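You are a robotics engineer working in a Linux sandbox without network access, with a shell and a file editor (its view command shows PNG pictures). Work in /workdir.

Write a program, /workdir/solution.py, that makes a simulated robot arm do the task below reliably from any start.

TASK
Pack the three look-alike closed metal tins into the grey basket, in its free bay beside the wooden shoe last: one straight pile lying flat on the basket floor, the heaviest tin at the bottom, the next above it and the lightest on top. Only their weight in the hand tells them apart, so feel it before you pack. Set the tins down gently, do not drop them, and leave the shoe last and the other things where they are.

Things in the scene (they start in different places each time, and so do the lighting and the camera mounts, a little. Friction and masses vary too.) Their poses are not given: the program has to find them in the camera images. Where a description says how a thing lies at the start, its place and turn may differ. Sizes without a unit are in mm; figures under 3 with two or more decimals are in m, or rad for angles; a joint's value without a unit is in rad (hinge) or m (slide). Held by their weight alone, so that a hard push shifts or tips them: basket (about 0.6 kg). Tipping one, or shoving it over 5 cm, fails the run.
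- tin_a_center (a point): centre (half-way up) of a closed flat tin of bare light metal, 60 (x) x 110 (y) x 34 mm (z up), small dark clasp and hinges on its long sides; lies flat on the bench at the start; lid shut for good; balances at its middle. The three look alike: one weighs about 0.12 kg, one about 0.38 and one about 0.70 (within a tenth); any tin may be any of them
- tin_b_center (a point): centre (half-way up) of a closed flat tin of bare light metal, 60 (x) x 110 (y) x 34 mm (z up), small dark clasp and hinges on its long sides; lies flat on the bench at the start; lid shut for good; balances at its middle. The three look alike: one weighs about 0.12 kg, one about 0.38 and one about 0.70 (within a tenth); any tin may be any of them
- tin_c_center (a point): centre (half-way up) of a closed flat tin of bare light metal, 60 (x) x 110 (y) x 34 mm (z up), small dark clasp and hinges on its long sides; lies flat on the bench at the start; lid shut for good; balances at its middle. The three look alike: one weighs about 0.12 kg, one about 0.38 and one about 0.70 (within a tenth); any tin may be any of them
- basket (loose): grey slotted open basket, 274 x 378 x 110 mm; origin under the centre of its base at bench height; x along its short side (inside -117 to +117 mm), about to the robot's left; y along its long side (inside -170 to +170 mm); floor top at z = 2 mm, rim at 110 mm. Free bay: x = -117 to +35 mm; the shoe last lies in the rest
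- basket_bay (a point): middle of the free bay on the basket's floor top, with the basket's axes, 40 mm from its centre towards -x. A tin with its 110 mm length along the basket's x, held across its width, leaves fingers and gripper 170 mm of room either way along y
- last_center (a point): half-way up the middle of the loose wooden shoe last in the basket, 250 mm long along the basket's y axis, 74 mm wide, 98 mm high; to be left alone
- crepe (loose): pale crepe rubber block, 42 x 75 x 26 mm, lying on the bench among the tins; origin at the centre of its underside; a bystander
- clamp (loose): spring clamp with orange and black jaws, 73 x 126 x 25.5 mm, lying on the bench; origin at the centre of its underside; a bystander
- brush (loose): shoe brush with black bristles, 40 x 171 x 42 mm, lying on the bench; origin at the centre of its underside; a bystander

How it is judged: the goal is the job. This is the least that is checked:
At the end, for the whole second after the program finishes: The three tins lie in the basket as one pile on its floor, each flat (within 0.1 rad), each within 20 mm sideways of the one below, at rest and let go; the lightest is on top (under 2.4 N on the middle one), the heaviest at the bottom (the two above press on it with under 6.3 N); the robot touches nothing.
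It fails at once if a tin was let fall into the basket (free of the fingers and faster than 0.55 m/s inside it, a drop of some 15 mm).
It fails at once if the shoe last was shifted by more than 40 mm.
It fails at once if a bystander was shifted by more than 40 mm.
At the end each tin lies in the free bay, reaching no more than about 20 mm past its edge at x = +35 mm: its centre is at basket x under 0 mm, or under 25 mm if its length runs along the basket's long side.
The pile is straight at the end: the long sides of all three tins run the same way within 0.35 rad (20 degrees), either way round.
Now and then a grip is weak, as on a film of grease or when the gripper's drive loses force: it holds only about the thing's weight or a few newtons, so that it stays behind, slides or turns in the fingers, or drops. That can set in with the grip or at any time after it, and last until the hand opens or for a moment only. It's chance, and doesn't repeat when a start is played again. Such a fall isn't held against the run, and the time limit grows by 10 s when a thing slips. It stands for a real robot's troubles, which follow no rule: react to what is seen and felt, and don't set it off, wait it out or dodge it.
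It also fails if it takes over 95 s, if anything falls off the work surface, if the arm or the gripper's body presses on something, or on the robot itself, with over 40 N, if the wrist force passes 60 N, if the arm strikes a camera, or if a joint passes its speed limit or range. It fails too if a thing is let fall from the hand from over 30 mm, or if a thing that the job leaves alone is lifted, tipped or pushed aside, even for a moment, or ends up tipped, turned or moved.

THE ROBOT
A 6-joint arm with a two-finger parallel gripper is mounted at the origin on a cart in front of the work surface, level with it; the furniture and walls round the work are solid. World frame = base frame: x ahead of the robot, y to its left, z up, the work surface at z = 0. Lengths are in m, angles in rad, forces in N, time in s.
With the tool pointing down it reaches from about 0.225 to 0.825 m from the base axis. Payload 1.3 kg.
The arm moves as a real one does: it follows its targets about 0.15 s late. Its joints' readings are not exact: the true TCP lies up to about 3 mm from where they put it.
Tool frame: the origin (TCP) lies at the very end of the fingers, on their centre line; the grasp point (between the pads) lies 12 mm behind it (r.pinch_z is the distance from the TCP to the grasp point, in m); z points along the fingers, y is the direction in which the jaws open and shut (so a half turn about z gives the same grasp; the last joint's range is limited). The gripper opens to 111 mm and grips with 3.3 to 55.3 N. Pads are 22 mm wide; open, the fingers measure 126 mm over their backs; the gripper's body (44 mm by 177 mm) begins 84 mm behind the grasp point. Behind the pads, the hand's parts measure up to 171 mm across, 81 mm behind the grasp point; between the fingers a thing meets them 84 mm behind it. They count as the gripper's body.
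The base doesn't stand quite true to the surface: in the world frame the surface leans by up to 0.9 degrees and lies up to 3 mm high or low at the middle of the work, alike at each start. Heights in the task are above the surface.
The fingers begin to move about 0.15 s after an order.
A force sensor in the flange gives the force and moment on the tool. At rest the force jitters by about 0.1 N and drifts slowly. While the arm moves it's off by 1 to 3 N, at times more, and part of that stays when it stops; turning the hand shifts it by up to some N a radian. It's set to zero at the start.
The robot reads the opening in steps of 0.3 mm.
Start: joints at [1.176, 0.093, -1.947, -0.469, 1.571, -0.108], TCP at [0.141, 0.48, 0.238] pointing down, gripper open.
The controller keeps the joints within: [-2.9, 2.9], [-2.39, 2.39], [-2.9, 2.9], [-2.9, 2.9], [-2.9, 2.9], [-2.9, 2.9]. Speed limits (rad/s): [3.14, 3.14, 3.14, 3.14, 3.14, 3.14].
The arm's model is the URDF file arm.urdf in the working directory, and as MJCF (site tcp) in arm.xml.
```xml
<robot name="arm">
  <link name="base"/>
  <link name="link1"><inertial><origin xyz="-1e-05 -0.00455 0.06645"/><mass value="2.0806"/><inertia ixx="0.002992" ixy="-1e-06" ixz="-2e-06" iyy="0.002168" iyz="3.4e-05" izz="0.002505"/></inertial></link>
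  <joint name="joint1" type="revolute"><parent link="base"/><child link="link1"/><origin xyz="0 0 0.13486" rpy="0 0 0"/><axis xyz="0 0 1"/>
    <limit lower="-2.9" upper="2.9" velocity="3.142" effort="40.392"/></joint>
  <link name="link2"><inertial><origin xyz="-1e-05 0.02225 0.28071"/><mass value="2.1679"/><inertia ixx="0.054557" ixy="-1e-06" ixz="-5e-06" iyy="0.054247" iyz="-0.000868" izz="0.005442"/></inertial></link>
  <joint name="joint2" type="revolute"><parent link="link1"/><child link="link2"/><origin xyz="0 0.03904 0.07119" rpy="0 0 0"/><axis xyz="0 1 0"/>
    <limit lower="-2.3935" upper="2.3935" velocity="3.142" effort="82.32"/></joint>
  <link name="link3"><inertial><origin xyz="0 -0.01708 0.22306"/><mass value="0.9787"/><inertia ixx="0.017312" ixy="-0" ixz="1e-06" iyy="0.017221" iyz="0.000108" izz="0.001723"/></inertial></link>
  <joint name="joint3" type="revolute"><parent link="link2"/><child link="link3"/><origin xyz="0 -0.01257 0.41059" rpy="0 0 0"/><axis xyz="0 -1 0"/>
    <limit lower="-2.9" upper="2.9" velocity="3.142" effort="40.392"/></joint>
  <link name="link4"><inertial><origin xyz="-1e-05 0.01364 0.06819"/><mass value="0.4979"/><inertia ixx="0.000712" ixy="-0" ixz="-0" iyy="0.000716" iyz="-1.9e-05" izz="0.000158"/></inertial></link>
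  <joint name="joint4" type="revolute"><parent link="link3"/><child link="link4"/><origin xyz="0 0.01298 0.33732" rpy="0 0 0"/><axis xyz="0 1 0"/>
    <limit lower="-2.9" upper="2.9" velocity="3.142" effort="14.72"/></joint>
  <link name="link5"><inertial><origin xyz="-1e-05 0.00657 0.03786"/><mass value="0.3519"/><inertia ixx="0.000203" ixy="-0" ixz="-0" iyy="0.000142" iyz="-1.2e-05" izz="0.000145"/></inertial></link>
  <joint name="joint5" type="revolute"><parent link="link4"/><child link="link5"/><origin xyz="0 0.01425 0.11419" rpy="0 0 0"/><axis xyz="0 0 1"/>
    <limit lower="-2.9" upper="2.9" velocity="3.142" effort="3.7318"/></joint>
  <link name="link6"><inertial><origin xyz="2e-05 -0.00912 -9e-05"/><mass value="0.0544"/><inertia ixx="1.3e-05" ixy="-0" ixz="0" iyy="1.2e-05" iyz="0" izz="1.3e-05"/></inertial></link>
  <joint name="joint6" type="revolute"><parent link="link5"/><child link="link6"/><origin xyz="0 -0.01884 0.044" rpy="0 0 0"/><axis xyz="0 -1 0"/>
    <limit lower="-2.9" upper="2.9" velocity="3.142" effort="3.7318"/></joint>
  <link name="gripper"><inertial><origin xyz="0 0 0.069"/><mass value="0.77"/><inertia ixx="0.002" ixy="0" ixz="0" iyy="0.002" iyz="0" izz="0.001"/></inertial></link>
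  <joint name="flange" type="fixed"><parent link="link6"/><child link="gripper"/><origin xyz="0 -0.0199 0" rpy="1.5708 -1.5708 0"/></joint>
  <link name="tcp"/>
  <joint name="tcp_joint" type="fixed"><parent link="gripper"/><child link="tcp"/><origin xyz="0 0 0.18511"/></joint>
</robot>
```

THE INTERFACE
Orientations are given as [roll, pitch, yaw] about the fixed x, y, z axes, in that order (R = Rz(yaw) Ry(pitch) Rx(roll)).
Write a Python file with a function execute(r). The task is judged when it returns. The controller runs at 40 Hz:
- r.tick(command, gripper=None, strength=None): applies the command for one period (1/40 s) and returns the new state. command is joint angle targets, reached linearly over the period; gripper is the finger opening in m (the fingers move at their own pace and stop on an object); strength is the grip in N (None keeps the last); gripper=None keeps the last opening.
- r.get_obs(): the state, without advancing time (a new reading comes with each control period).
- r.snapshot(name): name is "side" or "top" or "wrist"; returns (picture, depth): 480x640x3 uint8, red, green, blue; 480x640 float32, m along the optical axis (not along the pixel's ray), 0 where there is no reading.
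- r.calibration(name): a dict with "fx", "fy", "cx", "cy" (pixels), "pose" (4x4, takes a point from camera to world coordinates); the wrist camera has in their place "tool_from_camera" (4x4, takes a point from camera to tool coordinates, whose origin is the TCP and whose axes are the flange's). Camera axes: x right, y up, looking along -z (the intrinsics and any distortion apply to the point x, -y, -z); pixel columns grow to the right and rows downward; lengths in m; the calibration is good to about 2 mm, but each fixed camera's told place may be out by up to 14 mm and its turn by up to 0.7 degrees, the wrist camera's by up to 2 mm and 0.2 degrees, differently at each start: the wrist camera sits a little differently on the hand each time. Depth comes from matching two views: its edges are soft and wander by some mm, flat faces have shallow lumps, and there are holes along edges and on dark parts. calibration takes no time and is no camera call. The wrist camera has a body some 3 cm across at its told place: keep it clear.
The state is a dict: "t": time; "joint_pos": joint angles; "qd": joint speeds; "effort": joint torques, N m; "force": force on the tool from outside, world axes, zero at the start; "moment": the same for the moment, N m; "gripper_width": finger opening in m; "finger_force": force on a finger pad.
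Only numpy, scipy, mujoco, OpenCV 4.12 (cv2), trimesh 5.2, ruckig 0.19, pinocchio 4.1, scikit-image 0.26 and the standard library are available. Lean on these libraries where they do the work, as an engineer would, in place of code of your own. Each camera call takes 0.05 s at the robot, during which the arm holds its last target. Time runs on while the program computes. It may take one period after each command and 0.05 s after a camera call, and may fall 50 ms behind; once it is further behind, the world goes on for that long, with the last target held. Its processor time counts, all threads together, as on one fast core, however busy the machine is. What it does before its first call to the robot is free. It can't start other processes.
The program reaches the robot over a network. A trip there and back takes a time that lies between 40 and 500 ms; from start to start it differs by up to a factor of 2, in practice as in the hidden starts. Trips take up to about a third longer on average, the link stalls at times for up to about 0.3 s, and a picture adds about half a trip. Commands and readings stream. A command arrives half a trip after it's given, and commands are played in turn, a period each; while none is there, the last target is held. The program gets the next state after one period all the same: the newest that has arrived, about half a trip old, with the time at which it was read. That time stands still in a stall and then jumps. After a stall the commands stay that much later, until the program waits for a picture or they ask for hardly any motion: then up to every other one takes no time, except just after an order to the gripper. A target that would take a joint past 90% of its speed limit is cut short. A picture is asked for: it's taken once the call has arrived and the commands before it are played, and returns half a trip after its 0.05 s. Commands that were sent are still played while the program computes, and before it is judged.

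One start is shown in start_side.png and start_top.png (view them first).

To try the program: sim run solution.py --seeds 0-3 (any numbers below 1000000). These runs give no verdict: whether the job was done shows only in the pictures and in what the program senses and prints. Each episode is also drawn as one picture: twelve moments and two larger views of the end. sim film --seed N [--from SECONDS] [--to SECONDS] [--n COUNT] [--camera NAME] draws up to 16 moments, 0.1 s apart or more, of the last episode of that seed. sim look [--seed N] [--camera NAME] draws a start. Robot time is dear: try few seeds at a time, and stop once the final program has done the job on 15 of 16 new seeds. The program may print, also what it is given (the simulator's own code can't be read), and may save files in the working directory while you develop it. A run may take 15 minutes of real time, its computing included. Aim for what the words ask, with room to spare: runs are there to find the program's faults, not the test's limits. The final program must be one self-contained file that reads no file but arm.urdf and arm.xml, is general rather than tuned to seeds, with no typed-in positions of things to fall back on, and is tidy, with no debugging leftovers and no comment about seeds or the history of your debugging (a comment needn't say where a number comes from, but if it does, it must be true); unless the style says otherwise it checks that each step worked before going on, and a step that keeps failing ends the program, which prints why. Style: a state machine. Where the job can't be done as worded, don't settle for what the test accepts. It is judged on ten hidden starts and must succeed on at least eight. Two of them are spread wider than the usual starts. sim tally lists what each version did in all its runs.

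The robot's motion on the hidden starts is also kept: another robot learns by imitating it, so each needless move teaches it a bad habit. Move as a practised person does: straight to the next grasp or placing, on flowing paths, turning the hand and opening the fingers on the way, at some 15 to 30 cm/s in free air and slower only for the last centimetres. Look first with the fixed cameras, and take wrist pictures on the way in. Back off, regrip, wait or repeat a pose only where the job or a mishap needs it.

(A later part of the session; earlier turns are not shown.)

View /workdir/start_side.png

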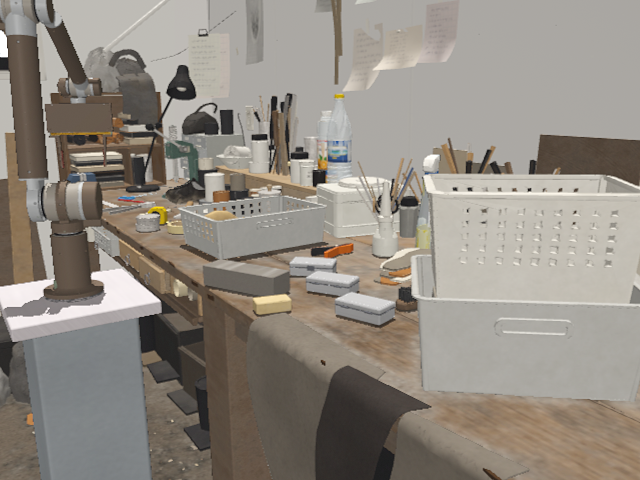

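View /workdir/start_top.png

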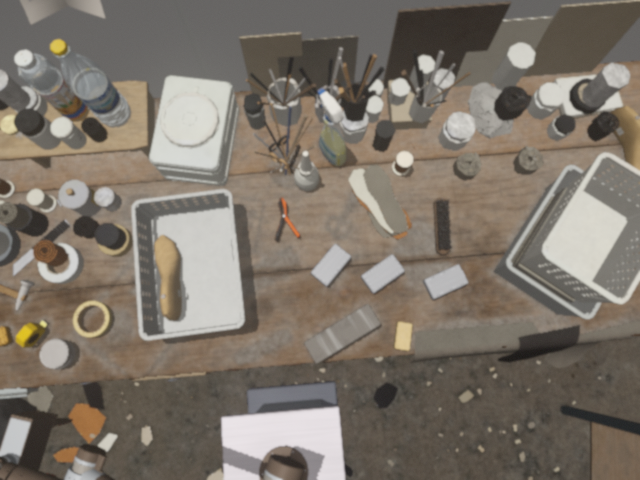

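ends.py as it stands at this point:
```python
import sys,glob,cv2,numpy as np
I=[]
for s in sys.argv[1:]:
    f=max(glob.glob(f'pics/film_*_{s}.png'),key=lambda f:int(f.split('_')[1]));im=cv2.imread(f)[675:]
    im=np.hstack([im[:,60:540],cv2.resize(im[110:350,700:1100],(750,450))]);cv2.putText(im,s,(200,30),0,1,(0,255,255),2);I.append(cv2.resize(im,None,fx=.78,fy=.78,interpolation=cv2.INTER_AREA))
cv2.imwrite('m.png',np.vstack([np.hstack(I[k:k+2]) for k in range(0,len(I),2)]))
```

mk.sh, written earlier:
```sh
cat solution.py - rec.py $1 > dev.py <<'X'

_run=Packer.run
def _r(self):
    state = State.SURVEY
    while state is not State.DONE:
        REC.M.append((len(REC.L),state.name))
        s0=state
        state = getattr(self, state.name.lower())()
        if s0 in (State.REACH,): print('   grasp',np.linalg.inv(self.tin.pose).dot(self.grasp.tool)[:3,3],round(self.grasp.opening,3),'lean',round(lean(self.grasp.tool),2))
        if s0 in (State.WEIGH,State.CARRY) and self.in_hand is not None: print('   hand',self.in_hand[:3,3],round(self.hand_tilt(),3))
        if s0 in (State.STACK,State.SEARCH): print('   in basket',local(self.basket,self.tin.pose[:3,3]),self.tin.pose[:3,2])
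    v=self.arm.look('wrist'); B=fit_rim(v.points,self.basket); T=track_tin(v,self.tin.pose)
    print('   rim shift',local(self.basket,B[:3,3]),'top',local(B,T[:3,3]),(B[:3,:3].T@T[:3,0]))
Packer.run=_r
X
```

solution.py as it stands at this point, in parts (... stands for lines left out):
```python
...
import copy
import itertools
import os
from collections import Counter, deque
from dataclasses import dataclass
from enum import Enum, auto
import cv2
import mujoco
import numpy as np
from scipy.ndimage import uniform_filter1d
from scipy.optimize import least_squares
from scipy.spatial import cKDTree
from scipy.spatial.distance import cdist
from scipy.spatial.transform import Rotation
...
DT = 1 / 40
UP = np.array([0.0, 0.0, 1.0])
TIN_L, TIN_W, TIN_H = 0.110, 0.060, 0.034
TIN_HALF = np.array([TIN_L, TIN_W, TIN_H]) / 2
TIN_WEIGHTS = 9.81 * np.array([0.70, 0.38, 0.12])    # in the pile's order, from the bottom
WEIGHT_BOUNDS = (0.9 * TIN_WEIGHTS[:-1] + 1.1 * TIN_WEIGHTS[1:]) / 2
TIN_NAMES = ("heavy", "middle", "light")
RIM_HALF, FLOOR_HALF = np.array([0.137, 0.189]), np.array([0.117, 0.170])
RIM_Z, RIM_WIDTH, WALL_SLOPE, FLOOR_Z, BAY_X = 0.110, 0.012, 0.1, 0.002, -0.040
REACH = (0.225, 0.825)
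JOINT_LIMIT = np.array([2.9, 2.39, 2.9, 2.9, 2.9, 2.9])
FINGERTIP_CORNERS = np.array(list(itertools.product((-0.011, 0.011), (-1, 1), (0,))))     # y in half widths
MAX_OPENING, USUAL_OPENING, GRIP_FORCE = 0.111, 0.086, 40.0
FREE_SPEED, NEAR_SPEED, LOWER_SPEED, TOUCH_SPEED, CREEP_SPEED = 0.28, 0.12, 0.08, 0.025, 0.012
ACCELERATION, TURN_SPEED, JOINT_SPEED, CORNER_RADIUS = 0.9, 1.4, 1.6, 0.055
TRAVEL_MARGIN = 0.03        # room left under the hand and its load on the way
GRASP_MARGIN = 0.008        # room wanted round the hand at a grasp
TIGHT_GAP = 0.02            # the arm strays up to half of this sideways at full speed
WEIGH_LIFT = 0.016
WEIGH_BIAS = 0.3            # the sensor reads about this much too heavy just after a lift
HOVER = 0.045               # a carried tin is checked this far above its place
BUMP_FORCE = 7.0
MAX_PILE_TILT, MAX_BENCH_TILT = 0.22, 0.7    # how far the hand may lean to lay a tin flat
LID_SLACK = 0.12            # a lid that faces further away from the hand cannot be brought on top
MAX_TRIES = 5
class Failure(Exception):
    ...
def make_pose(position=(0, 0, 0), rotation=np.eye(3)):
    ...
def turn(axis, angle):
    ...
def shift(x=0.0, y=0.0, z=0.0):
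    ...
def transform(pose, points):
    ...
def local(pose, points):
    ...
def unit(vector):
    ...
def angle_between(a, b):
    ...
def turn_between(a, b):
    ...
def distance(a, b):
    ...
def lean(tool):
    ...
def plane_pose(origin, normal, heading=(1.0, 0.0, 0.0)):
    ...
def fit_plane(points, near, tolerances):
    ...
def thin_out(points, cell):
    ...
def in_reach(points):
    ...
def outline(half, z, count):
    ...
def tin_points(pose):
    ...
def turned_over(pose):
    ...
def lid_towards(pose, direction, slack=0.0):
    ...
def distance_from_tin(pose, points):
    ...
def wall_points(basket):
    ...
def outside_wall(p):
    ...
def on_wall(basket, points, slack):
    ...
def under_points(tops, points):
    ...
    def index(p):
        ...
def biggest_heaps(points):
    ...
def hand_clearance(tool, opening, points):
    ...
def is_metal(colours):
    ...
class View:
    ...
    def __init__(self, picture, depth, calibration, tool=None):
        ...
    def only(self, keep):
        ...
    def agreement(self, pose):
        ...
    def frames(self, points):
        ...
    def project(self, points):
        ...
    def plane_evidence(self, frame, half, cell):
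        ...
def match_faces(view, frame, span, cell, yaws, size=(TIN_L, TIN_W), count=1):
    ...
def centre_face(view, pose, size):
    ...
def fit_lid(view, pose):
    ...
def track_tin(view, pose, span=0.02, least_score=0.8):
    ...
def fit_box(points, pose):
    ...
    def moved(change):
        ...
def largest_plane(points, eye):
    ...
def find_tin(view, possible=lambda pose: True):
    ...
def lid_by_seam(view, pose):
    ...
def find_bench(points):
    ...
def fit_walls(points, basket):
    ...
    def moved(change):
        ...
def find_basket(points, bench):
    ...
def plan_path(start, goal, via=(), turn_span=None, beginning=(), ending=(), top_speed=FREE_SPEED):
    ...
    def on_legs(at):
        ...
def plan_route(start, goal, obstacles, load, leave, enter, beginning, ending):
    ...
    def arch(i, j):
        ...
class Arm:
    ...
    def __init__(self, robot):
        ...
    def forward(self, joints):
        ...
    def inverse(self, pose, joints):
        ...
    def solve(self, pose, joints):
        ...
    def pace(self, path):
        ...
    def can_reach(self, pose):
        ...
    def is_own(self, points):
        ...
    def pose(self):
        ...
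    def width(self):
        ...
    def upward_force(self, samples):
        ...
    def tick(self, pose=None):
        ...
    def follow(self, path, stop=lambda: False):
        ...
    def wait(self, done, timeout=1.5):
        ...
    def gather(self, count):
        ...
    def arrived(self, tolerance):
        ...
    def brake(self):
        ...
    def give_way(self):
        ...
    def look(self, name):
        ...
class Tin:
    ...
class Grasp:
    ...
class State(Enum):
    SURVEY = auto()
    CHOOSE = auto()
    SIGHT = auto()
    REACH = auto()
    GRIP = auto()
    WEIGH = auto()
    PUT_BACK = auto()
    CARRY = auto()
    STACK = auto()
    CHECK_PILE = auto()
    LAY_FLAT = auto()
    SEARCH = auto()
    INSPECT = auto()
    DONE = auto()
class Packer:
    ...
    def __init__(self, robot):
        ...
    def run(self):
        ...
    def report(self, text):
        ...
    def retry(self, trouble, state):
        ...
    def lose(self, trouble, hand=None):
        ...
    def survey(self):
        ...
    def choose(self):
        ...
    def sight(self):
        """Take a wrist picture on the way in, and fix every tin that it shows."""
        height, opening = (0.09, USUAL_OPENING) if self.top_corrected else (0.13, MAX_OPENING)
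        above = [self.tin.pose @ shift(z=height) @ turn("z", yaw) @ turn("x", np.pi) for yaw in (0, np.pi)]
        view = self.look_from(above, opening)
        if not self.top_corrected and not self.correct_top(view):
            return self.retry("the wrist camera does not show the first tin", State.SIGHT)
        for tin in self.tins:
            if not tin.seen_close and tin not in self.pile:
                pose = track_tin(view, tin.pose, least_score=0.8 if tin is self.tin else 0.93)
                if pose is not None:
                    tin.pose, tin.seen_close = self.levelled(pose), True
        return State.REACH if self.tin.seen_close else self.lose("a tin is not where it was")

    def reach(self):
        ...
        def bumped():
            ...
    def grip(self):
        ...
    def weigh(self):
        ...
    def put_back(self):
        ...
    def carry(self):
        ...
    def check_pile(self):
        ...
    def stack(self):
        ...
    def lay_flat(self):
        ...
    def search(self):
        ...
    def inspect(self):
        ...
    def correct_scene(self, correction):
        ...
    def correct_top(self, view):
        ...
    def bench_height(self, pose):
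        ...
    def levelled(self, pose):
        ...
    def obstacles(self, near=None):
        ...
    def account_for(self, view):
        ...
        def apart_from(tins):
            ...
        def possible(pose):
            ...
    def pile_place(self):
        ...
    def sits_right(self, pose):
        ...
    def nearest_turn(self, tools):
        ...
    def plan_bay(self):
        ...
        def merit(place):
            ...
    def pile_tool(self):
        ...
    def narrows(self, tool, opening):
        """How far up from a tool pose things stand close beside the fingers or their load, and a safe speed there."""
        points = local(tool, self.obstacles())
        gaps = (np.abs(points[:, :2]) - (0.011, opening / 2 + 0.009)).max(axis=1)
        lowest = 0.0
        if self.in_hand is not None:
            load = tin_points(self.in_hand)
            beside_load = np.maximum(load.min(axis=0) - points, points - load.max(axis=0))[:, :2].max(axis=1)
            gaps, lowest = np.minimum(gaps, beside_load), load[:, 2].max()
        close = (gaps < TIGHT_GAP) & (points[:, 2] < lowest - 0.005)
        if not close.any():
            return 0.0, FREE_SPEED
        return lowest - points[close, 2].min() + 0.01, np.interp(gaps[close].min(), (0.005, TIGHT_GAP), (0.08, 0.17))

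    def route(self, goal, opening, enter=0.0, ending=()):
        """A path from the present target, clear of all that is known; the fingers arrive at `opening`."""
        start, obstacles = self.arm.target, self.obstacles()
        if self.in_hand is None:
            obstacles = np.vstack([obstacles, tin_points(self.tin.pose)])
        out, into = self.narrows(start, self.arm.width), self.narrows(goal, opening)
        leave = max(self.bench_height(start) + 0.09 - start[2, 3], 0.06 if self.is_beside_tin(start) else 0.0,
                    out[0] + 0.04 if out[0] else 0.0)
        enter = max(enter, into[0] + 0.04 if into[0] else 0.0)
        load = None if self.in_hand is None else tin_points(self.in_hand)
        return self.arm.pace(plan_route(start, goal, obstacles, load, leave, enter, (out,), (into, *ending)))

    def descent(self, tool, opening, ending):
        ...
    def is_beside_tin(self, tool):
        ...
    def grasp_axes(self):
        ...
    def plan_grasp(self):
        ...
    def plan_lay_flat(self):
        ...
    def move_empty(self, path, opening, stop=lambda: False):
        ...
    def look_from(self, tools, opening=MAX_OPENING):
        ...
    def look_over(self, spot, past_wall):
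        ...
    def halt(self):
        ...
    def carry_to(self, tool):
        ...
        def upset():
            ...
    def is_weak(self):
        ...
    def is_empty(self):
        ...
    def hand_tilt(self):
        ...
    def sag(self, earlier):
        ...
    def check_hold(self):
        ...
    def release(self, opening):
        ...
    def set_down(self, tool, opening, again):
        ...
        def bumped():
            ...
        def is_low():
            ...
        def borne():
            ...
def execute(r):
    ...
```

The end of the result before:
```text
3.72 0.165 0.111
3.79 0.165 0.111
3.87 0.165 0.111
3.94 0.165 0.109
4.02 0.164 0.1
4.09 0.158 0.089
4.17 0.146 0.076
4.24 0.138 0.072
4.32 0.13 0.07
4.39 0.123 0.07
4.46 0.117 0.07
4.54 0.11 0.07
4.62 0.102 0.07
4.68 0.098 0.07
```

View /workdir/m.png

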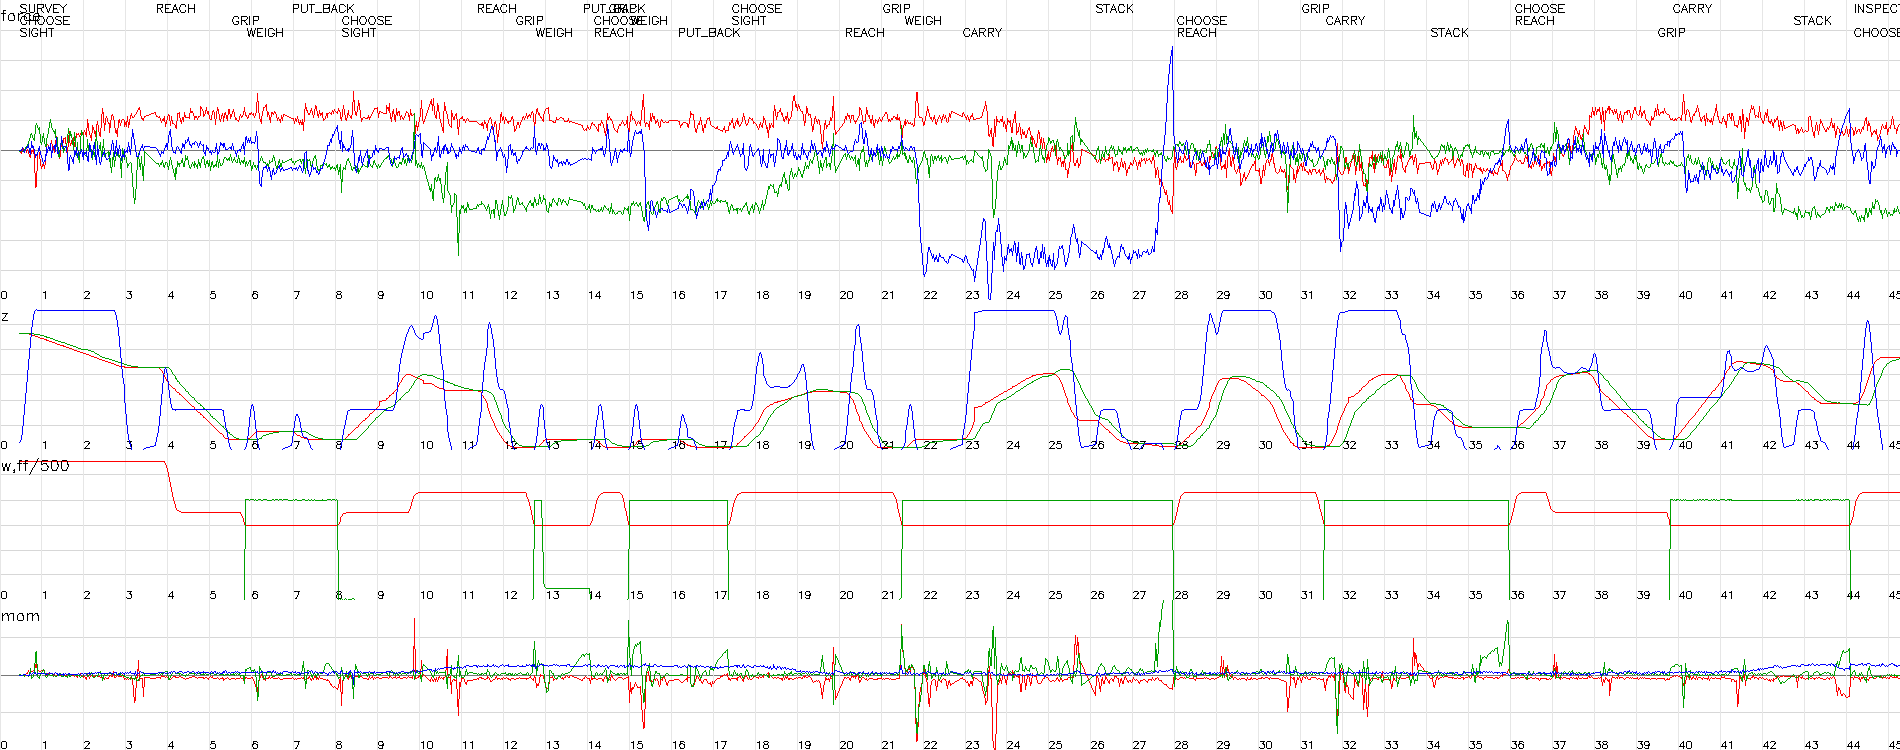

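```bash
cd /workdir; python3 - <<'E'
s=open('solution.py').read()
def rep(a,b):
    global s
    assert s.count(a)==1,(s.count(a),a)
    s=s.replace(a,b)
rep("        gaps = (np.abs(points[:, :2]) - (0.011, opening / 2 + 0.009)).max(axis=1)\n","        gaps = (np.abs(np.abs(points[:, :2]) - (0, opening / 2 + 0.0045)) - (0.011, 0.0045)).max(axis=1)\n")
rep("self.narrows(start, self.arm.width)","self.narrows(start, max(self.arm.width, self.arm.opening))")
rep('''        above = [self.tin.pose @ shift(z=height)''','''        height = max(height, self.narrows(self.tin.pose @ turn("x", np.pi), opening)[0] + 0.035)
        above = [self.tin.pose @ shift(z=height)''')
open('solution.py','w').write(s)
E
sim run solution.py --seeds 300-307 | grep -v drawn; python3 ends.py $(seq 300 307)
```

View /workdir/m.png

```text
seed 300: ran (35.19 s, 0.39 s of it while the program computed)
  peaks (forces smoothed over 0.04 s; joint_speed as a share of its limit): {'wrist_N': 8.59, 'joint_speed': 0.28}
  printed:
      6.8 s  3.4 N: the middle tin
     12.6 s  7.0 N: the heavy tin
     16.6 s  the heavy tin is packed
     22.8 s  the middle tin is packed
     28.4 s  1.3 N: the light tin
     32.5 s  the light tin is packed
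     33.9 s  the pile is complete
seed 301: ran (40.67 s, 0.45 s of it while the program computed)
  peaks (forces smoothed over 0.04 s; joint_speed as a share of its limit): {'wrist_N': 8.3, 'joint_speed': 0.44}
  printed:
      6.5 s  1.2 N: the light tin
     12.5 s  3.5 N: the middle tin
     19.1 s  6.9 N: the heavy tin
     24.3 s  the heavy tin is packed
     31.4 s  the middle tin is packed
     38.0 s  the light tin is packed
     39.3 s  the pile is complete
seed 302: ran (41.07 s, 0.4 s of it while the program computed)
  peaks (forces smoothed over 0.04 s; joint_speed as a share of its limit): {'wrist_N': 8.29, 'joint_speed': 0.53}
  printed:
      6.6 s  1.1 N: the light tin
     12.7 s  3.7 N: the middle tin
     18.7 s  7.0 N: the heavy tin
     23.5 s  the heavy tin is packed
     31.8 s  the middle tin is packed
     38.4 s  the light tin is packed
     39.7 s  the pile is complete
seed 303: ran (43.88 s, 0.54 s of it while the program computed)
  peaks (forces smoothed over 0.04 s; joint_speed as a share of its limit): {'wrist_N': 9.08, 'joint_speed': 0.44}
  printed:
      6.5 s  0.9 N: the light tin
     11.5 s  3.6 N: the middle tin
     17.3 s  6.3 N: the heavy tin
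     22.5 s  the heavy tin is packed
     26.6 s  a tin slipped out of the fingers
     30.9 s  3.6 N: the middle tin
     34.8 s  the middle tin is packed
     41.2 s  the light tin is packed
     42.5 s  the pile is complete
seed 304: ran (39.85 s, 0.53 s of it while the program computed)
  peaks (forces smoothed over 0.04 s; joint_speed as a share of its limit): {'wrist_N': 7.88, 'joint_speed': 0.32}
  printed:
      7.4 s  6.5 N: the heavy tin
     11.3 s  the heavy tin is packed
     16.8 s  a tin slid in the fingers
     19.0 s  1.0 N: the light tin
     25.0 s  3.2 N: the middle tin
     29.6 s  the middle tin is packed
     37.2 s  the light tin is packed
     38.5 s  the pile is complete
seed 305: ran (38.82 s, 0.4 s of it while the program computed)
  peaks (forces smoothed over 0.04 s; joint_speed as a share of its limit): {'wrist_N': 8.19, 'joint_speed': 0.53}
  printed:
      6.6 s  1.0 N: the light tin
     12.5 s  4.3 N: the middle tin
     18.6 s  6.7 N: the heavy tin
     23.0 s  the heavy tin is packed
     30.1 s  the middle tin is packed
     36.1 s  the light tin is packed
     37.5 s  the pile is complete
seed 306: ran (30.97 s, 0.48 s of it while the program computed)
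  peaks (forces smoothed over 0.04 s; joint_speed as a share of its limit): {'wrist_N': 8.57, 'joint_speed': 0.38}
  printed:
      6.5 s  6.8 N: the heavy tin
     10.6 s  the heavy tin is packed
     15.1 s  4.1 N: the middle tin
     18.9 s  the middle tin is packed
     24.4 s  1.2 N: the light tin
     28.3 s  the light tin is packed
     29.6 s  the pile is complete
seed 307: ran (40.82 s, 0.51 s of it while the program computed)
  peaks (forces smoothed over 0.04 s; joint_speed as a share of its limit): {'wrist_N': 8.85, 'joint_speed': 0.37}
  printed:
      6.9 s  3.6 N: the middle tin
     13.5 s  1.2 N: the light tin
     19.9 s  6.9 N: the heavy tin
     24.8 s  the heavy tin is packed
     31.8 s  the middle tin is packed
     38.1 s  the light tin is packed
     39.5 s  the pile is complete
8 run
```

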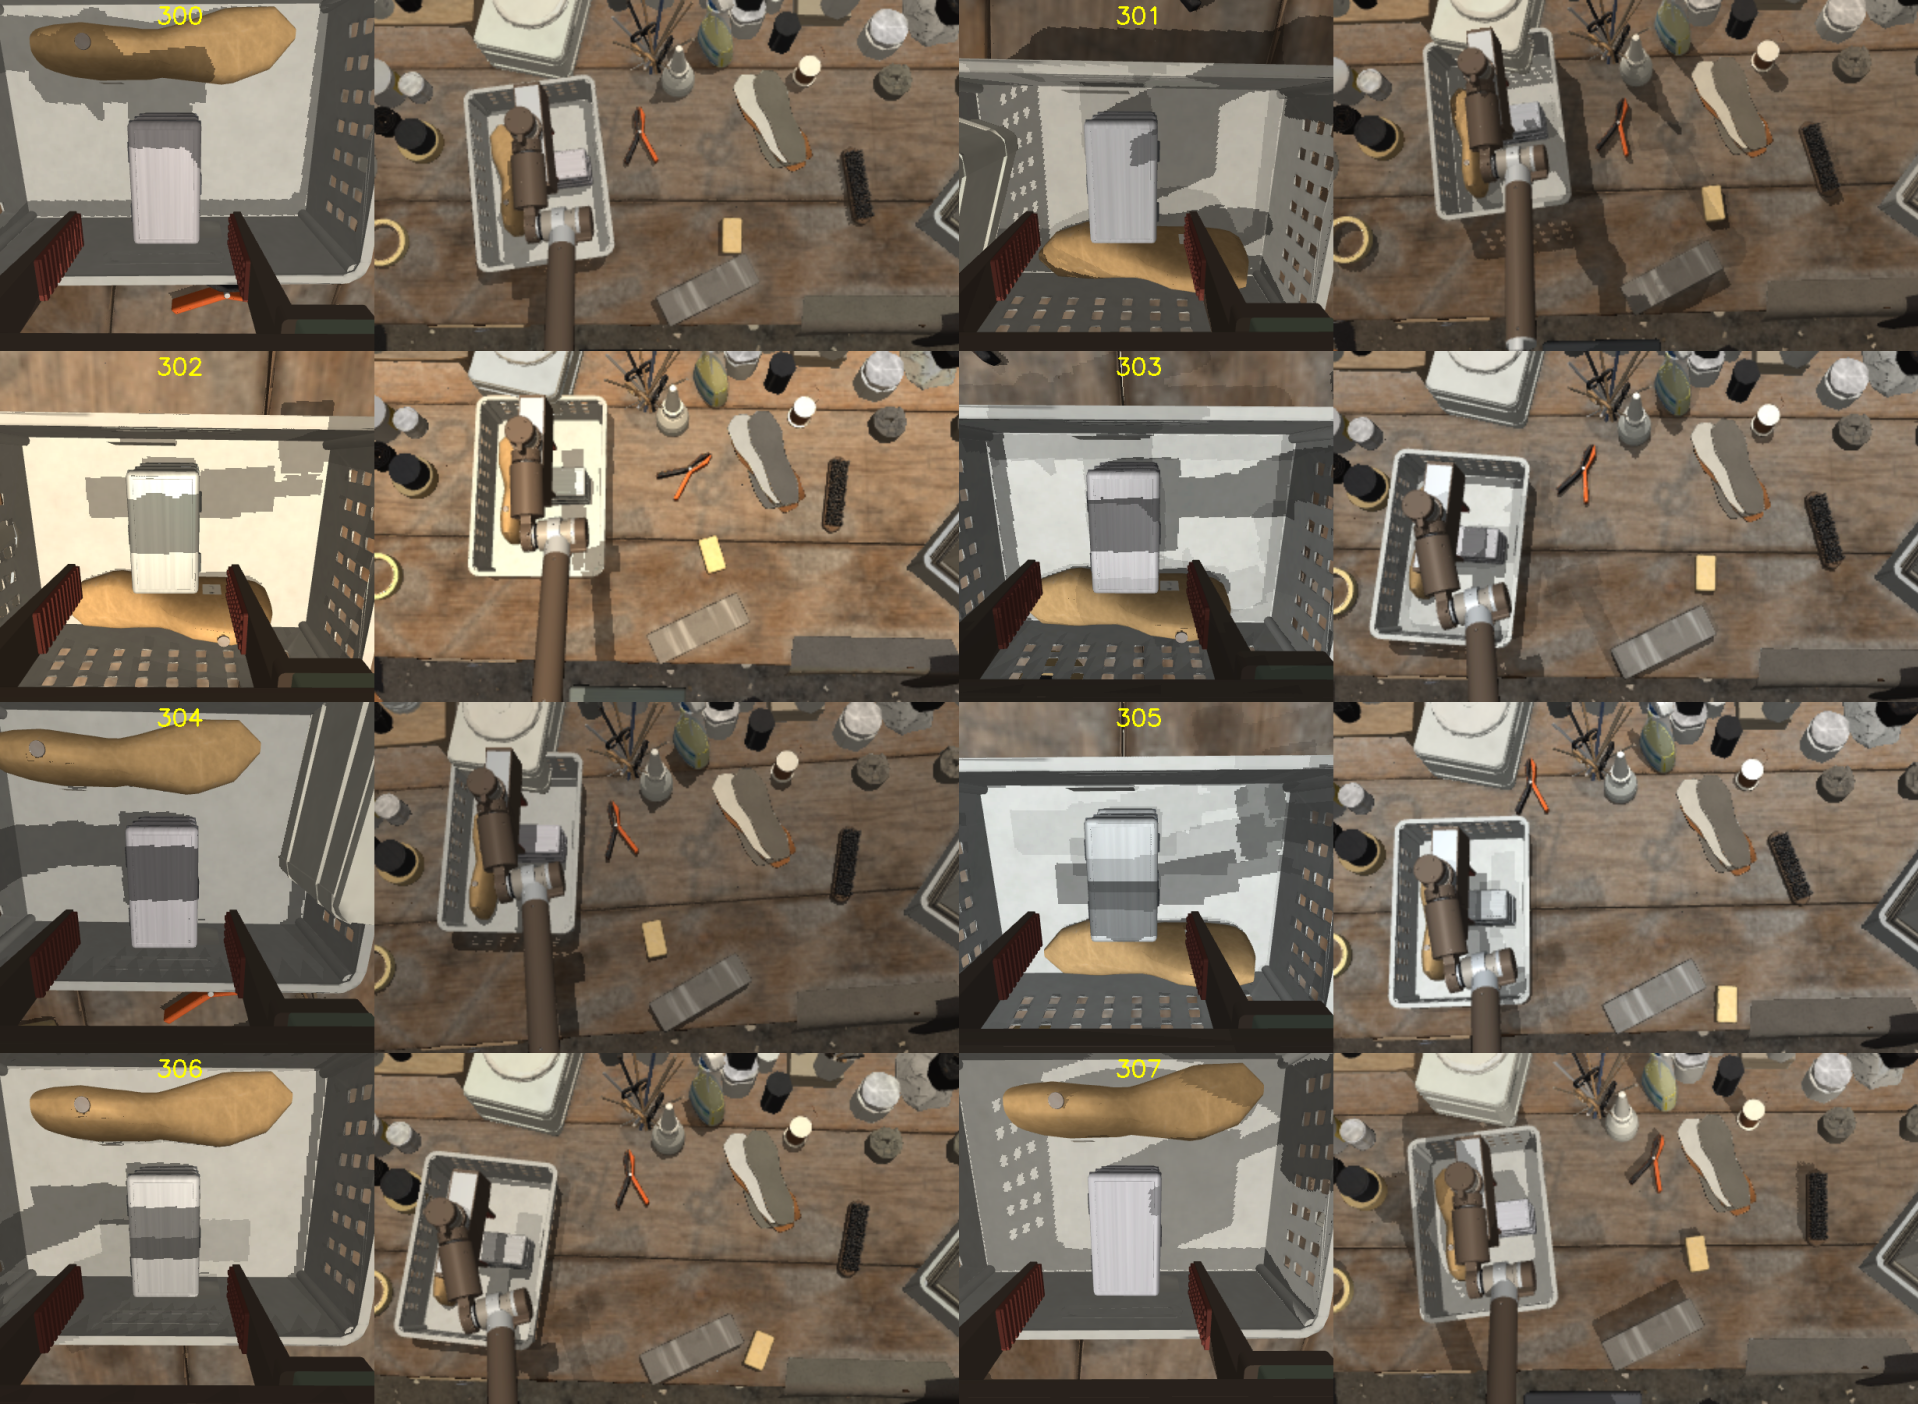

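```bash
cd /workdir; sim run solution.py --seeds 308-315 | grep -v drawn; python3 ends.py $(seq 308 315); sh mk.sh inj.py; echo "PLAN={0:(-.17,9),2:(-.14,9)}" >> dev.py; sim run dev.py --seeds 11 | grep -v 'hand \['
```

View /workdir/m.png

```text
seed 308: ran (39.41 s, 0.55 s of it while the program computed)
  peaks (forces smoothed over 0.04 s; joint_speed as a share of its limit): {'wrist_N': 8.05, 'joint_speed': 0.46}
  printed:
      6.7 s  1.3 N: the light tin
     12.6 s  4.0 N: the middle tin
     17.6 s  a tin slid in the fingers
     20.0 s  6.0 N: the heavy tin
     24.0 s  the heavy tin is packed
     30.7 s  the middle tin is packed
     36.8 s  the light tin is packed
     38.1 s  the pile is complete
seed 309: ran (33.48 s, 0.46 s of it while the program computed)
  peaks (forces smoothed over 0.04 s; joint_speed as a share of its limit): {'wrist_N': 8.26, 'joint_speed': 0.27}
  printed:
      6.6 s  1.3 N: the light tin
     11.1 s  6.8 N: the heavy tin
     15.8 s  the heavy tin is packed
     20.7 s  3.6 N: the middle tin
     24.3 s  the middle tin is packed
     30.9 s  the light tin is packed
     32.2 s  the pile is complete
seed 310: ran (36.52 s, 0.44 s of it while the program computed)
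  peaks (forces smoothed over 0.04 s; joint_speed as a share of its limit): {'wrist_N': 8.9, 'joint_speed': 0.51}
  printed:
      6.6 s  1.4 N: the light tin
     12.7 s  7.2 N: the heavy tin
     17.0 s  the heavy tin is packed
     23.0 s  3.5 N: the middle tin
     27.5 s  the middle tin is packed
     33.8 s  the light tin is packed
     35.2 s  the pile is complete
seed 311: ran (35.49 s, 0.39 s of it while the program computed)
  peaks (forces smoothed over 0.04 s; joint_speed as a share of its limit): {'wrist_N': 10.41, 'joint_speed': 0.4}
  printed:
      6.3 s  1.4 N: the light tin
     12.9 s  7.4 N: the heavy tin
     17.3 s  the heavy tin is packed
     22.5 s  3.7 N: the middle tin
     27.0 s  the middle tin is packed
     32.9 s  the light tin is packed
     34.2 s  the pile is complete
seed 312: ran (41.73 s, 0.41 s of it while the program computed)
  peaks (forces smoothed over 0.04 s; joint_speed as a share of its limit): {'wrist_N': 9.12, 'joint_speed': 0.44}
  printed:
      7.0 s  3.3 N: the middle tin
     11.9 s  0.7 N: the light tin
     19.9 s  7.0 N: the heavy tin
     25.0 s  the heavy tin is packed
     32.2 s  the middle tin is packed
     38.9 s  the light tin is packed
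     40.4 s  the pile is complete
seed 313: ran (34.45 s, 0.24 s of it while the program computed)
  peaks (forces smoothed over 0.04 s; joint_speed as a share of its limit): {'wrist_N': 9.78, 'joint_speed': 0.23}
  printed:
      6.6 s  6.7 N: the heavy tin
     10.5 s  the heavy tin is packed
     15.2 s  1.2 N: the light tin
     21.0 s  3.8 N: the middle tin
     25.2 s  the middle tin is packed
     31.7 s  the light tin is packed
     33.1 s  the pile is complete
seed 314: ran (35.53 s, 0.24 s of it while the program computed)
  peaks (forces smoothed over 0.04 s; joint_speed as a share of its limit): {'wrist_N': 7.82, 'joint_speed': 0.3}
  printed:
      6.3 s  7.1 N: the heavy tin
     10.6 s  the heavy tin is packed
     14.9 s  0.8 N: the light tin
     21.1 s  4.4 N: the middle tin
     25.8 s  the middle tin is packed
     32.8 s  the light tin is packed
     34.2 s  the pile is complete
seed 315: ran (37.28 s, 0.43 s of it while the program computed)
  peaks (forces smoothed over 0.04 s; joint_speed as a share of its limit): {'wrist_N': 8.16, 'joint_speed': 0.24}
  printed:
      6.4 s  6.8 N: the heavy tin
     10.0 s  the heavy tin is packed
     15.3 s  a tin slid in the fingers
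     17.6 s  1.5 N: the light tin
     22.6 s  3.8 N: the middle tin
     27.2 s  the middle tin is packed
     34.6 s  the light tin is packed
     36.0 s  the pile is complete
8 run
seed 11: ran (60.68 s, 0.92 s of it while the program computed)
  peaks (forces smoothed over 0.04 s; joint_speed as a share of its limit): {'wrist_N': 14.95, 'joint_speed': 0.47}
  printed:
       grasp [ 0.     0.    -0.026] 0.086 lean 0.02
      6.6 s  3.6 N: the middle tin
       grasp [ 0.     0.    -0.026] 0.086 lean 0.02
     12.5 s  a tin slid in the fingers
       grasp [ 0.     0.    -0.026] 0.086 lean 0.02
     15.0 s  6.2 N: the heavy tin
       INJECT [-0.1668 -0.04    0.1503] 16.4333
     17.2 s  a tin slipped out of the fingers
       in basket [-0.1872 -0.0072  0.0539] [-0.2489 -0.9685 -0.0077]
       grasp [-0.0075  0.     -0.022 ] 0.086 lean 0.6
     25.8 s  a tin was laid down on the bench
       in basket [-0.4356 -0.136   0.0337] [-0.015  -0.0079  0.9999]
       grasp [-0.    -0.    -0.026] 0.086 lean 0.02
     30.9 s  6.7 N: the heavy tin
     35.4 s  the heavy tin is packed
       in basket [-0.0389 -0.0014  0.0354] [-0.015  -0.0079  0.9999]
       grasp [ 0.     0.    -0.026] 0.076 lean 0.02
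     42.0 s  the middle tin is packed
       in basket [-0.0392 -0.0026  0.0694] [-0.015  -0.0079  0.9999]
       grasp [ 0.     0.    -0.026] 0.086 lean 0.02
     47.3 s  0.9 N: the light tin
       INJECT [-0.1351 -0.0132  0.1497] 49.3417
     50.0 s  a tin slipped out of the fingers
       in basket [-0.051  -0.0268  0.1038] [-0.015  -0.0079  0.9999]
       grasp [ 0.     0.    -0.026] 0.086 lean 0.02
     54.3 s  1.1 N: the light tin
     57.8 s  the light tin is packed
       in basket [-0.0382 -0.006   0.1041] [-0.015  -0.0079  0.9999]
     59.1 s  the pile is complete
       rim shift [0.0005 0.0006 0.    ] top [-0.0382 -0.0096  0.1038] [0.9995 0.0321 0.0025]
    data/r_223704666.pkl
seed 11 drawn, picture: /workdir/pics/film_55_11.png
1 run
```

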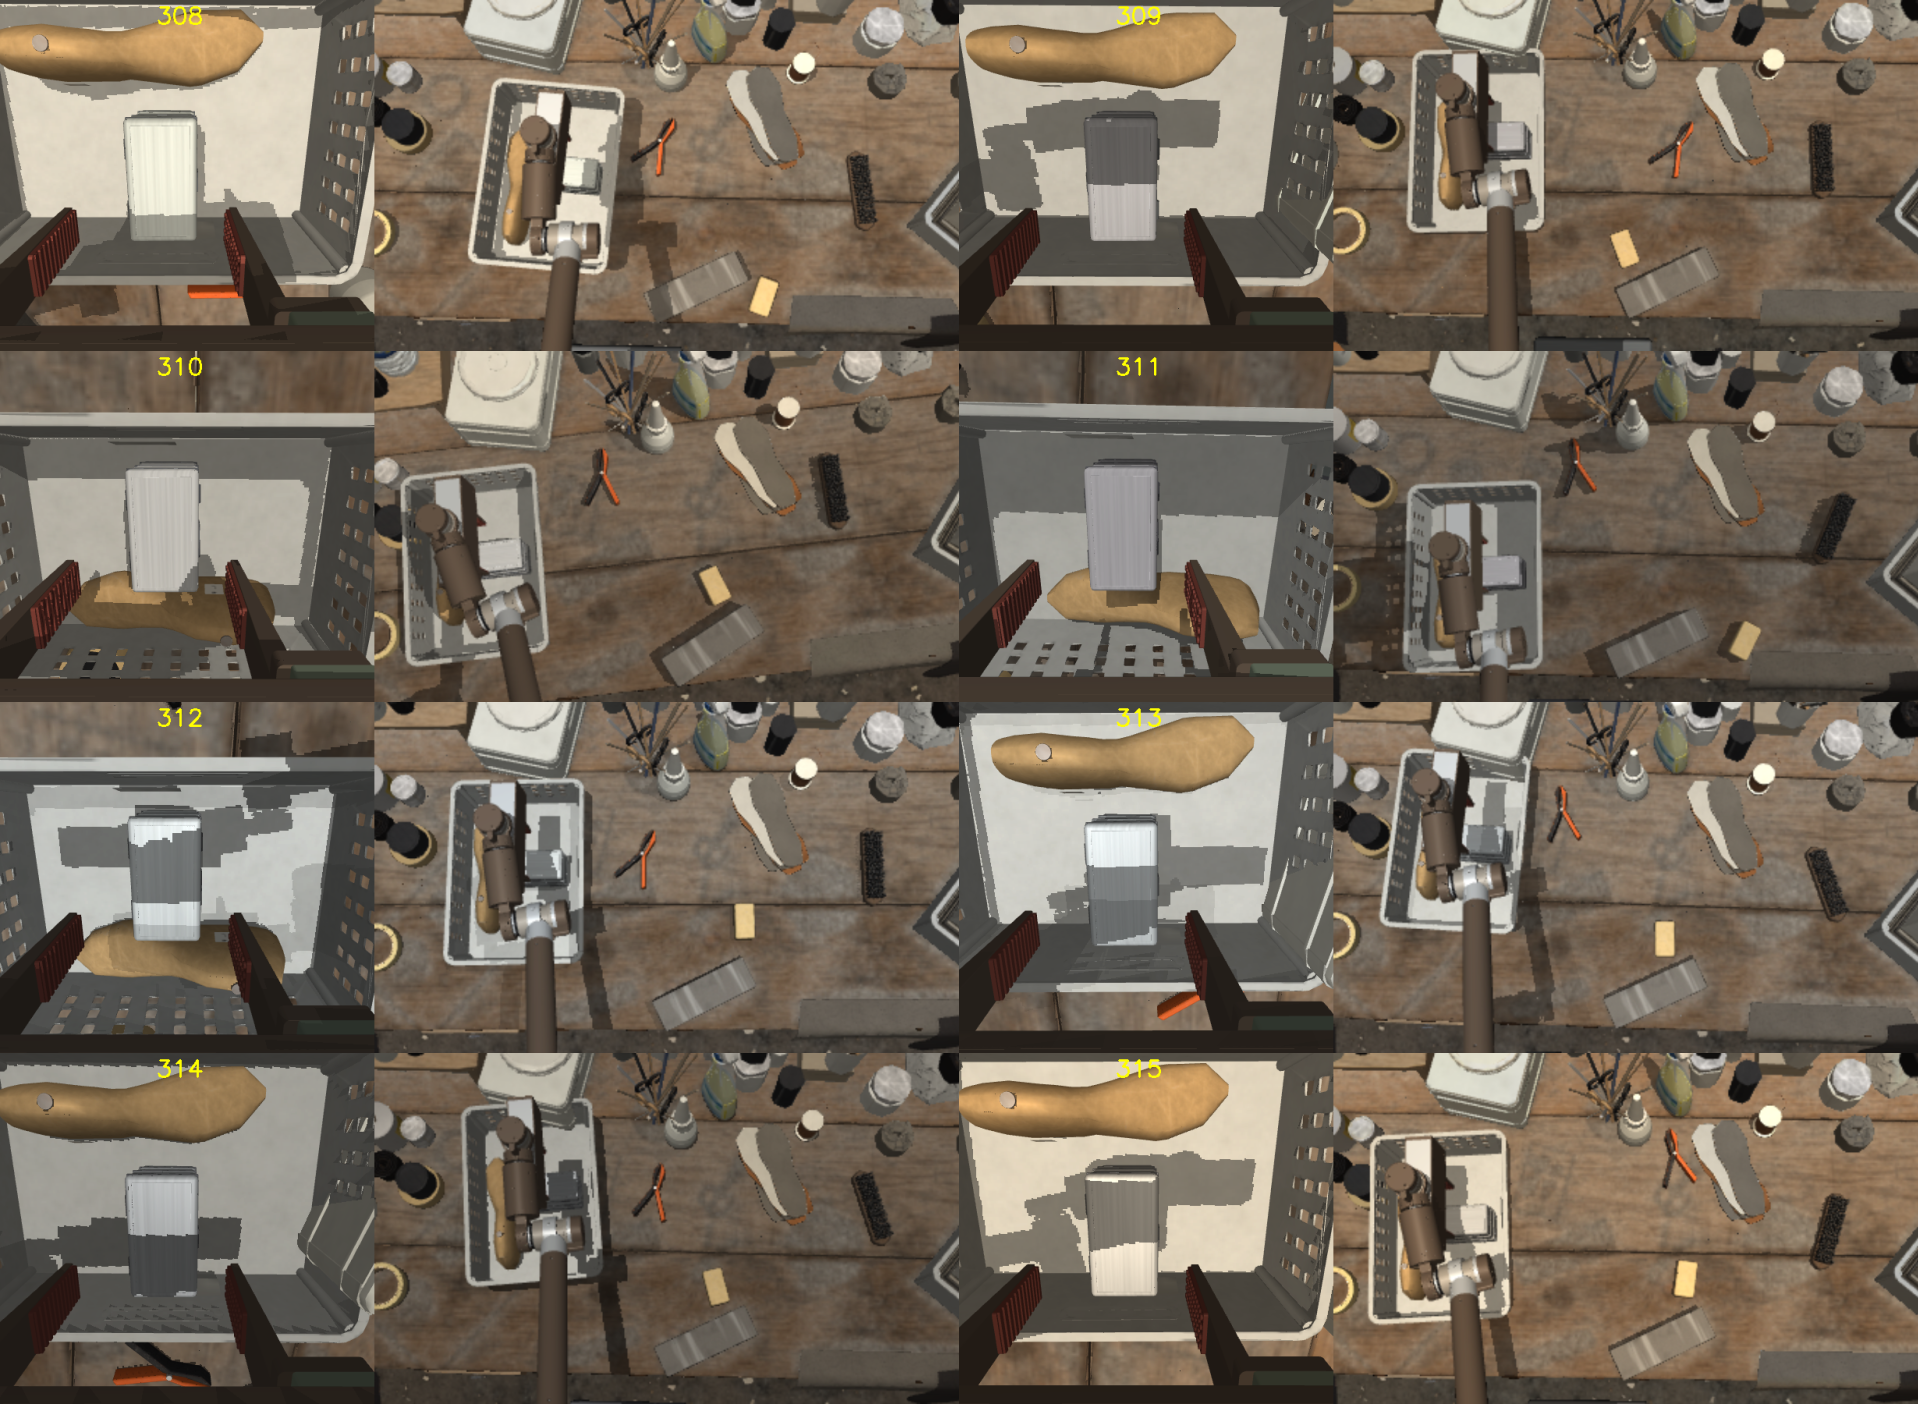

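```bash
cd /workdir; sim tally solution.py | tail -15; mkdir -p scratch; mv a.txt b.txt c.txt an.py cases*.pkl data dev*.py ends.py exp.py inj*.py m.png m2.png mk.sh mkcases.py p1d.py part1.py pl.py probe.py rec.py replay.py sn.py t?.py v?.py w.py scratch/ 2>/dev/null; rm -rf __pycache__; grep -niE "seed|debug|REC\b|open\(" solution.py; ls
```

```text
versions 1-7: 18 runs
version 8, devC.py: 1 runs, on seeds 13; peak wrist force 19 N, highest fall 30 mm, largest shift of a thing to be left alone 609 mm
version 9, devB.py: 1 runs, on seeds 11; peak wrist force 9 N, highest fall 28 mm, largest shift of a thing to be left alone 569 mm
version 10, devA.py: 1 runs, on seeds 12; peak wrist force 9 N, highest fall 28 mm, largest shift of a thing to be left alone 156 mm
version 11, devB.py: 1 runs, on seeds 14; peak wrist force 8 N, highest fall 42 mm, largest shift of a thing to be left alone 520 mm
version 12, devC.py: 1 runs, on seeds 15; peak wrist force 8 N, highest fall 90 mm, largest shift of a thing to be left alone 571 mm
version 13, devB.py: 1 runs, on seeds 2; peak wrist force 9 N, highest fall 12 mm, largest shift of a thing to be left alone 470 mm
version 14, devA.py: 1 runs, on seeds 12; peak wrist force 10 N, highest fall 80 mm, largest shift of a thing to be left alone 561 mm
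version 15, solution.py: 4 runs, on seeds 100-103; peak wrist force 9 N, highest fall 3 mm, largest shift of a thing to be left alone 633 mm
version 16, solution.py: 8 runs, on seeds 200-207; peak wrist force 47 N, highest fall 4 mm, largest shift of a thing to be left alone 614 mm
version 17, dev.py: 1 runs, on seeds 202; peak wrist force 10 N, highest fall 2 mm, largest shift of a thing to be left alone 566 mm
version 18, solution.py as it stands: 16 runs, on seeds 300-315; peak wrist force 10 N, highest fall 4 mm, largest shift of a thing to be left alone 617 mm
version 19, dev.py: 1 runs, on seeds 11; peak wrist force 15 N, highest fall 39 mm, largest shift of a thing to be left alone 570 mm
366:    seeds = points[:: len(points) // 60]
367:    patches = points[cKDTree(points).query(seeds, 40)[1]]
arm.urdf
arm.xml
pics
scratch
solution.py
start_side.png
start_top.png
```

```bash
cd /workdir; for s in $(seq 300 315); do sim film --seed $s --camera top --n 2; done | head -20; python3 -c "
import cv2,glob
f=sorted(glob.glob('pics/part_*_300.png'))[-1];print(cv2.imread(f).shape)"
```

```text
picture: /workdir/pics/part_1_300.png
picture: /workdir/pics/part_2_301.png
picture: /workdir/pics/part_3_302.png
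picture: /workdir/pics/part_4_303.png
picture: /workdir/pics/part_5_304.png
picture: /workdir/pics/part_6_305.png
picture: /workdir/pics/part_7_306.png
picture: /workdir/pics/part_8_307.png
picture: /workdir/pics/part_9_308.png
picture: /workdir/pics/part_10_309.png
picture: /workdir/pics/part_11_310.png
picture: /workdir/pics/part_12_311.png
picture: /workdir/pics/part_13_312.png
picture: /workdir/pics/part_14_313.png
picture: /workdir/pics/part_15_314.png
picture: /workdir/pics/part_16_315.png
(450, 1200, 3)
```

```bash
cd /workdir; python3 -c "
import cv2,glob,numpy as np
I=[]
for s in range(300,316):
    im=cv2.imread(glob.glob(f'pics/part_*_{s}.png')[0]);a,b=im[:,:600],im[:,600:]
    d=np.clip(128+2*(a.astype(int)-b),0,255).astype('u1')[120:345,100:480];d=cv2.resize(d,None,fx=1.25,fy=1.25);cv2.putText(d,str(s),(400,22),0,.7,(0,255,255),2);I.append(d)
cv2.imwrite('scratch/diff.png',np.vstack([np.hstack(I[k:k+4]) for k in range(0,16,4)]))"
```

View /workdir/scratch/diff.png

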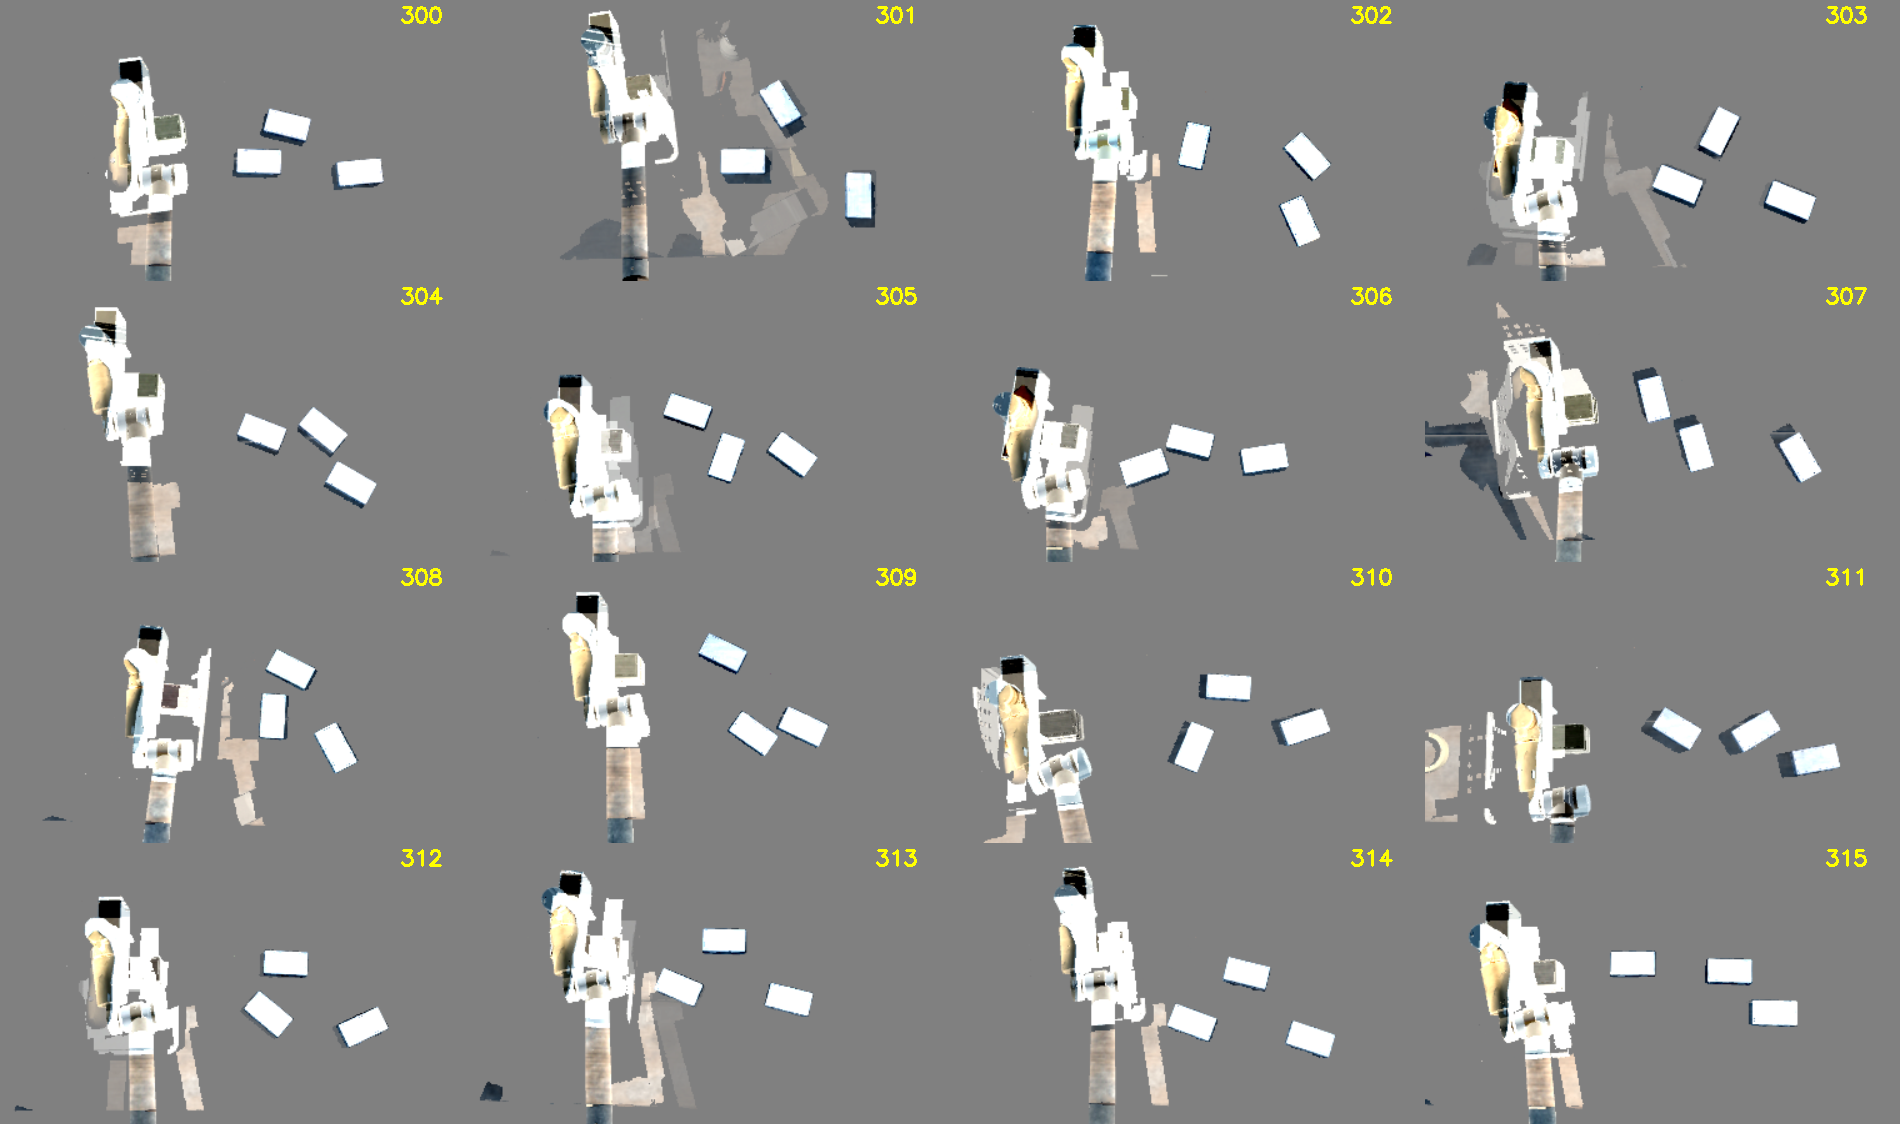

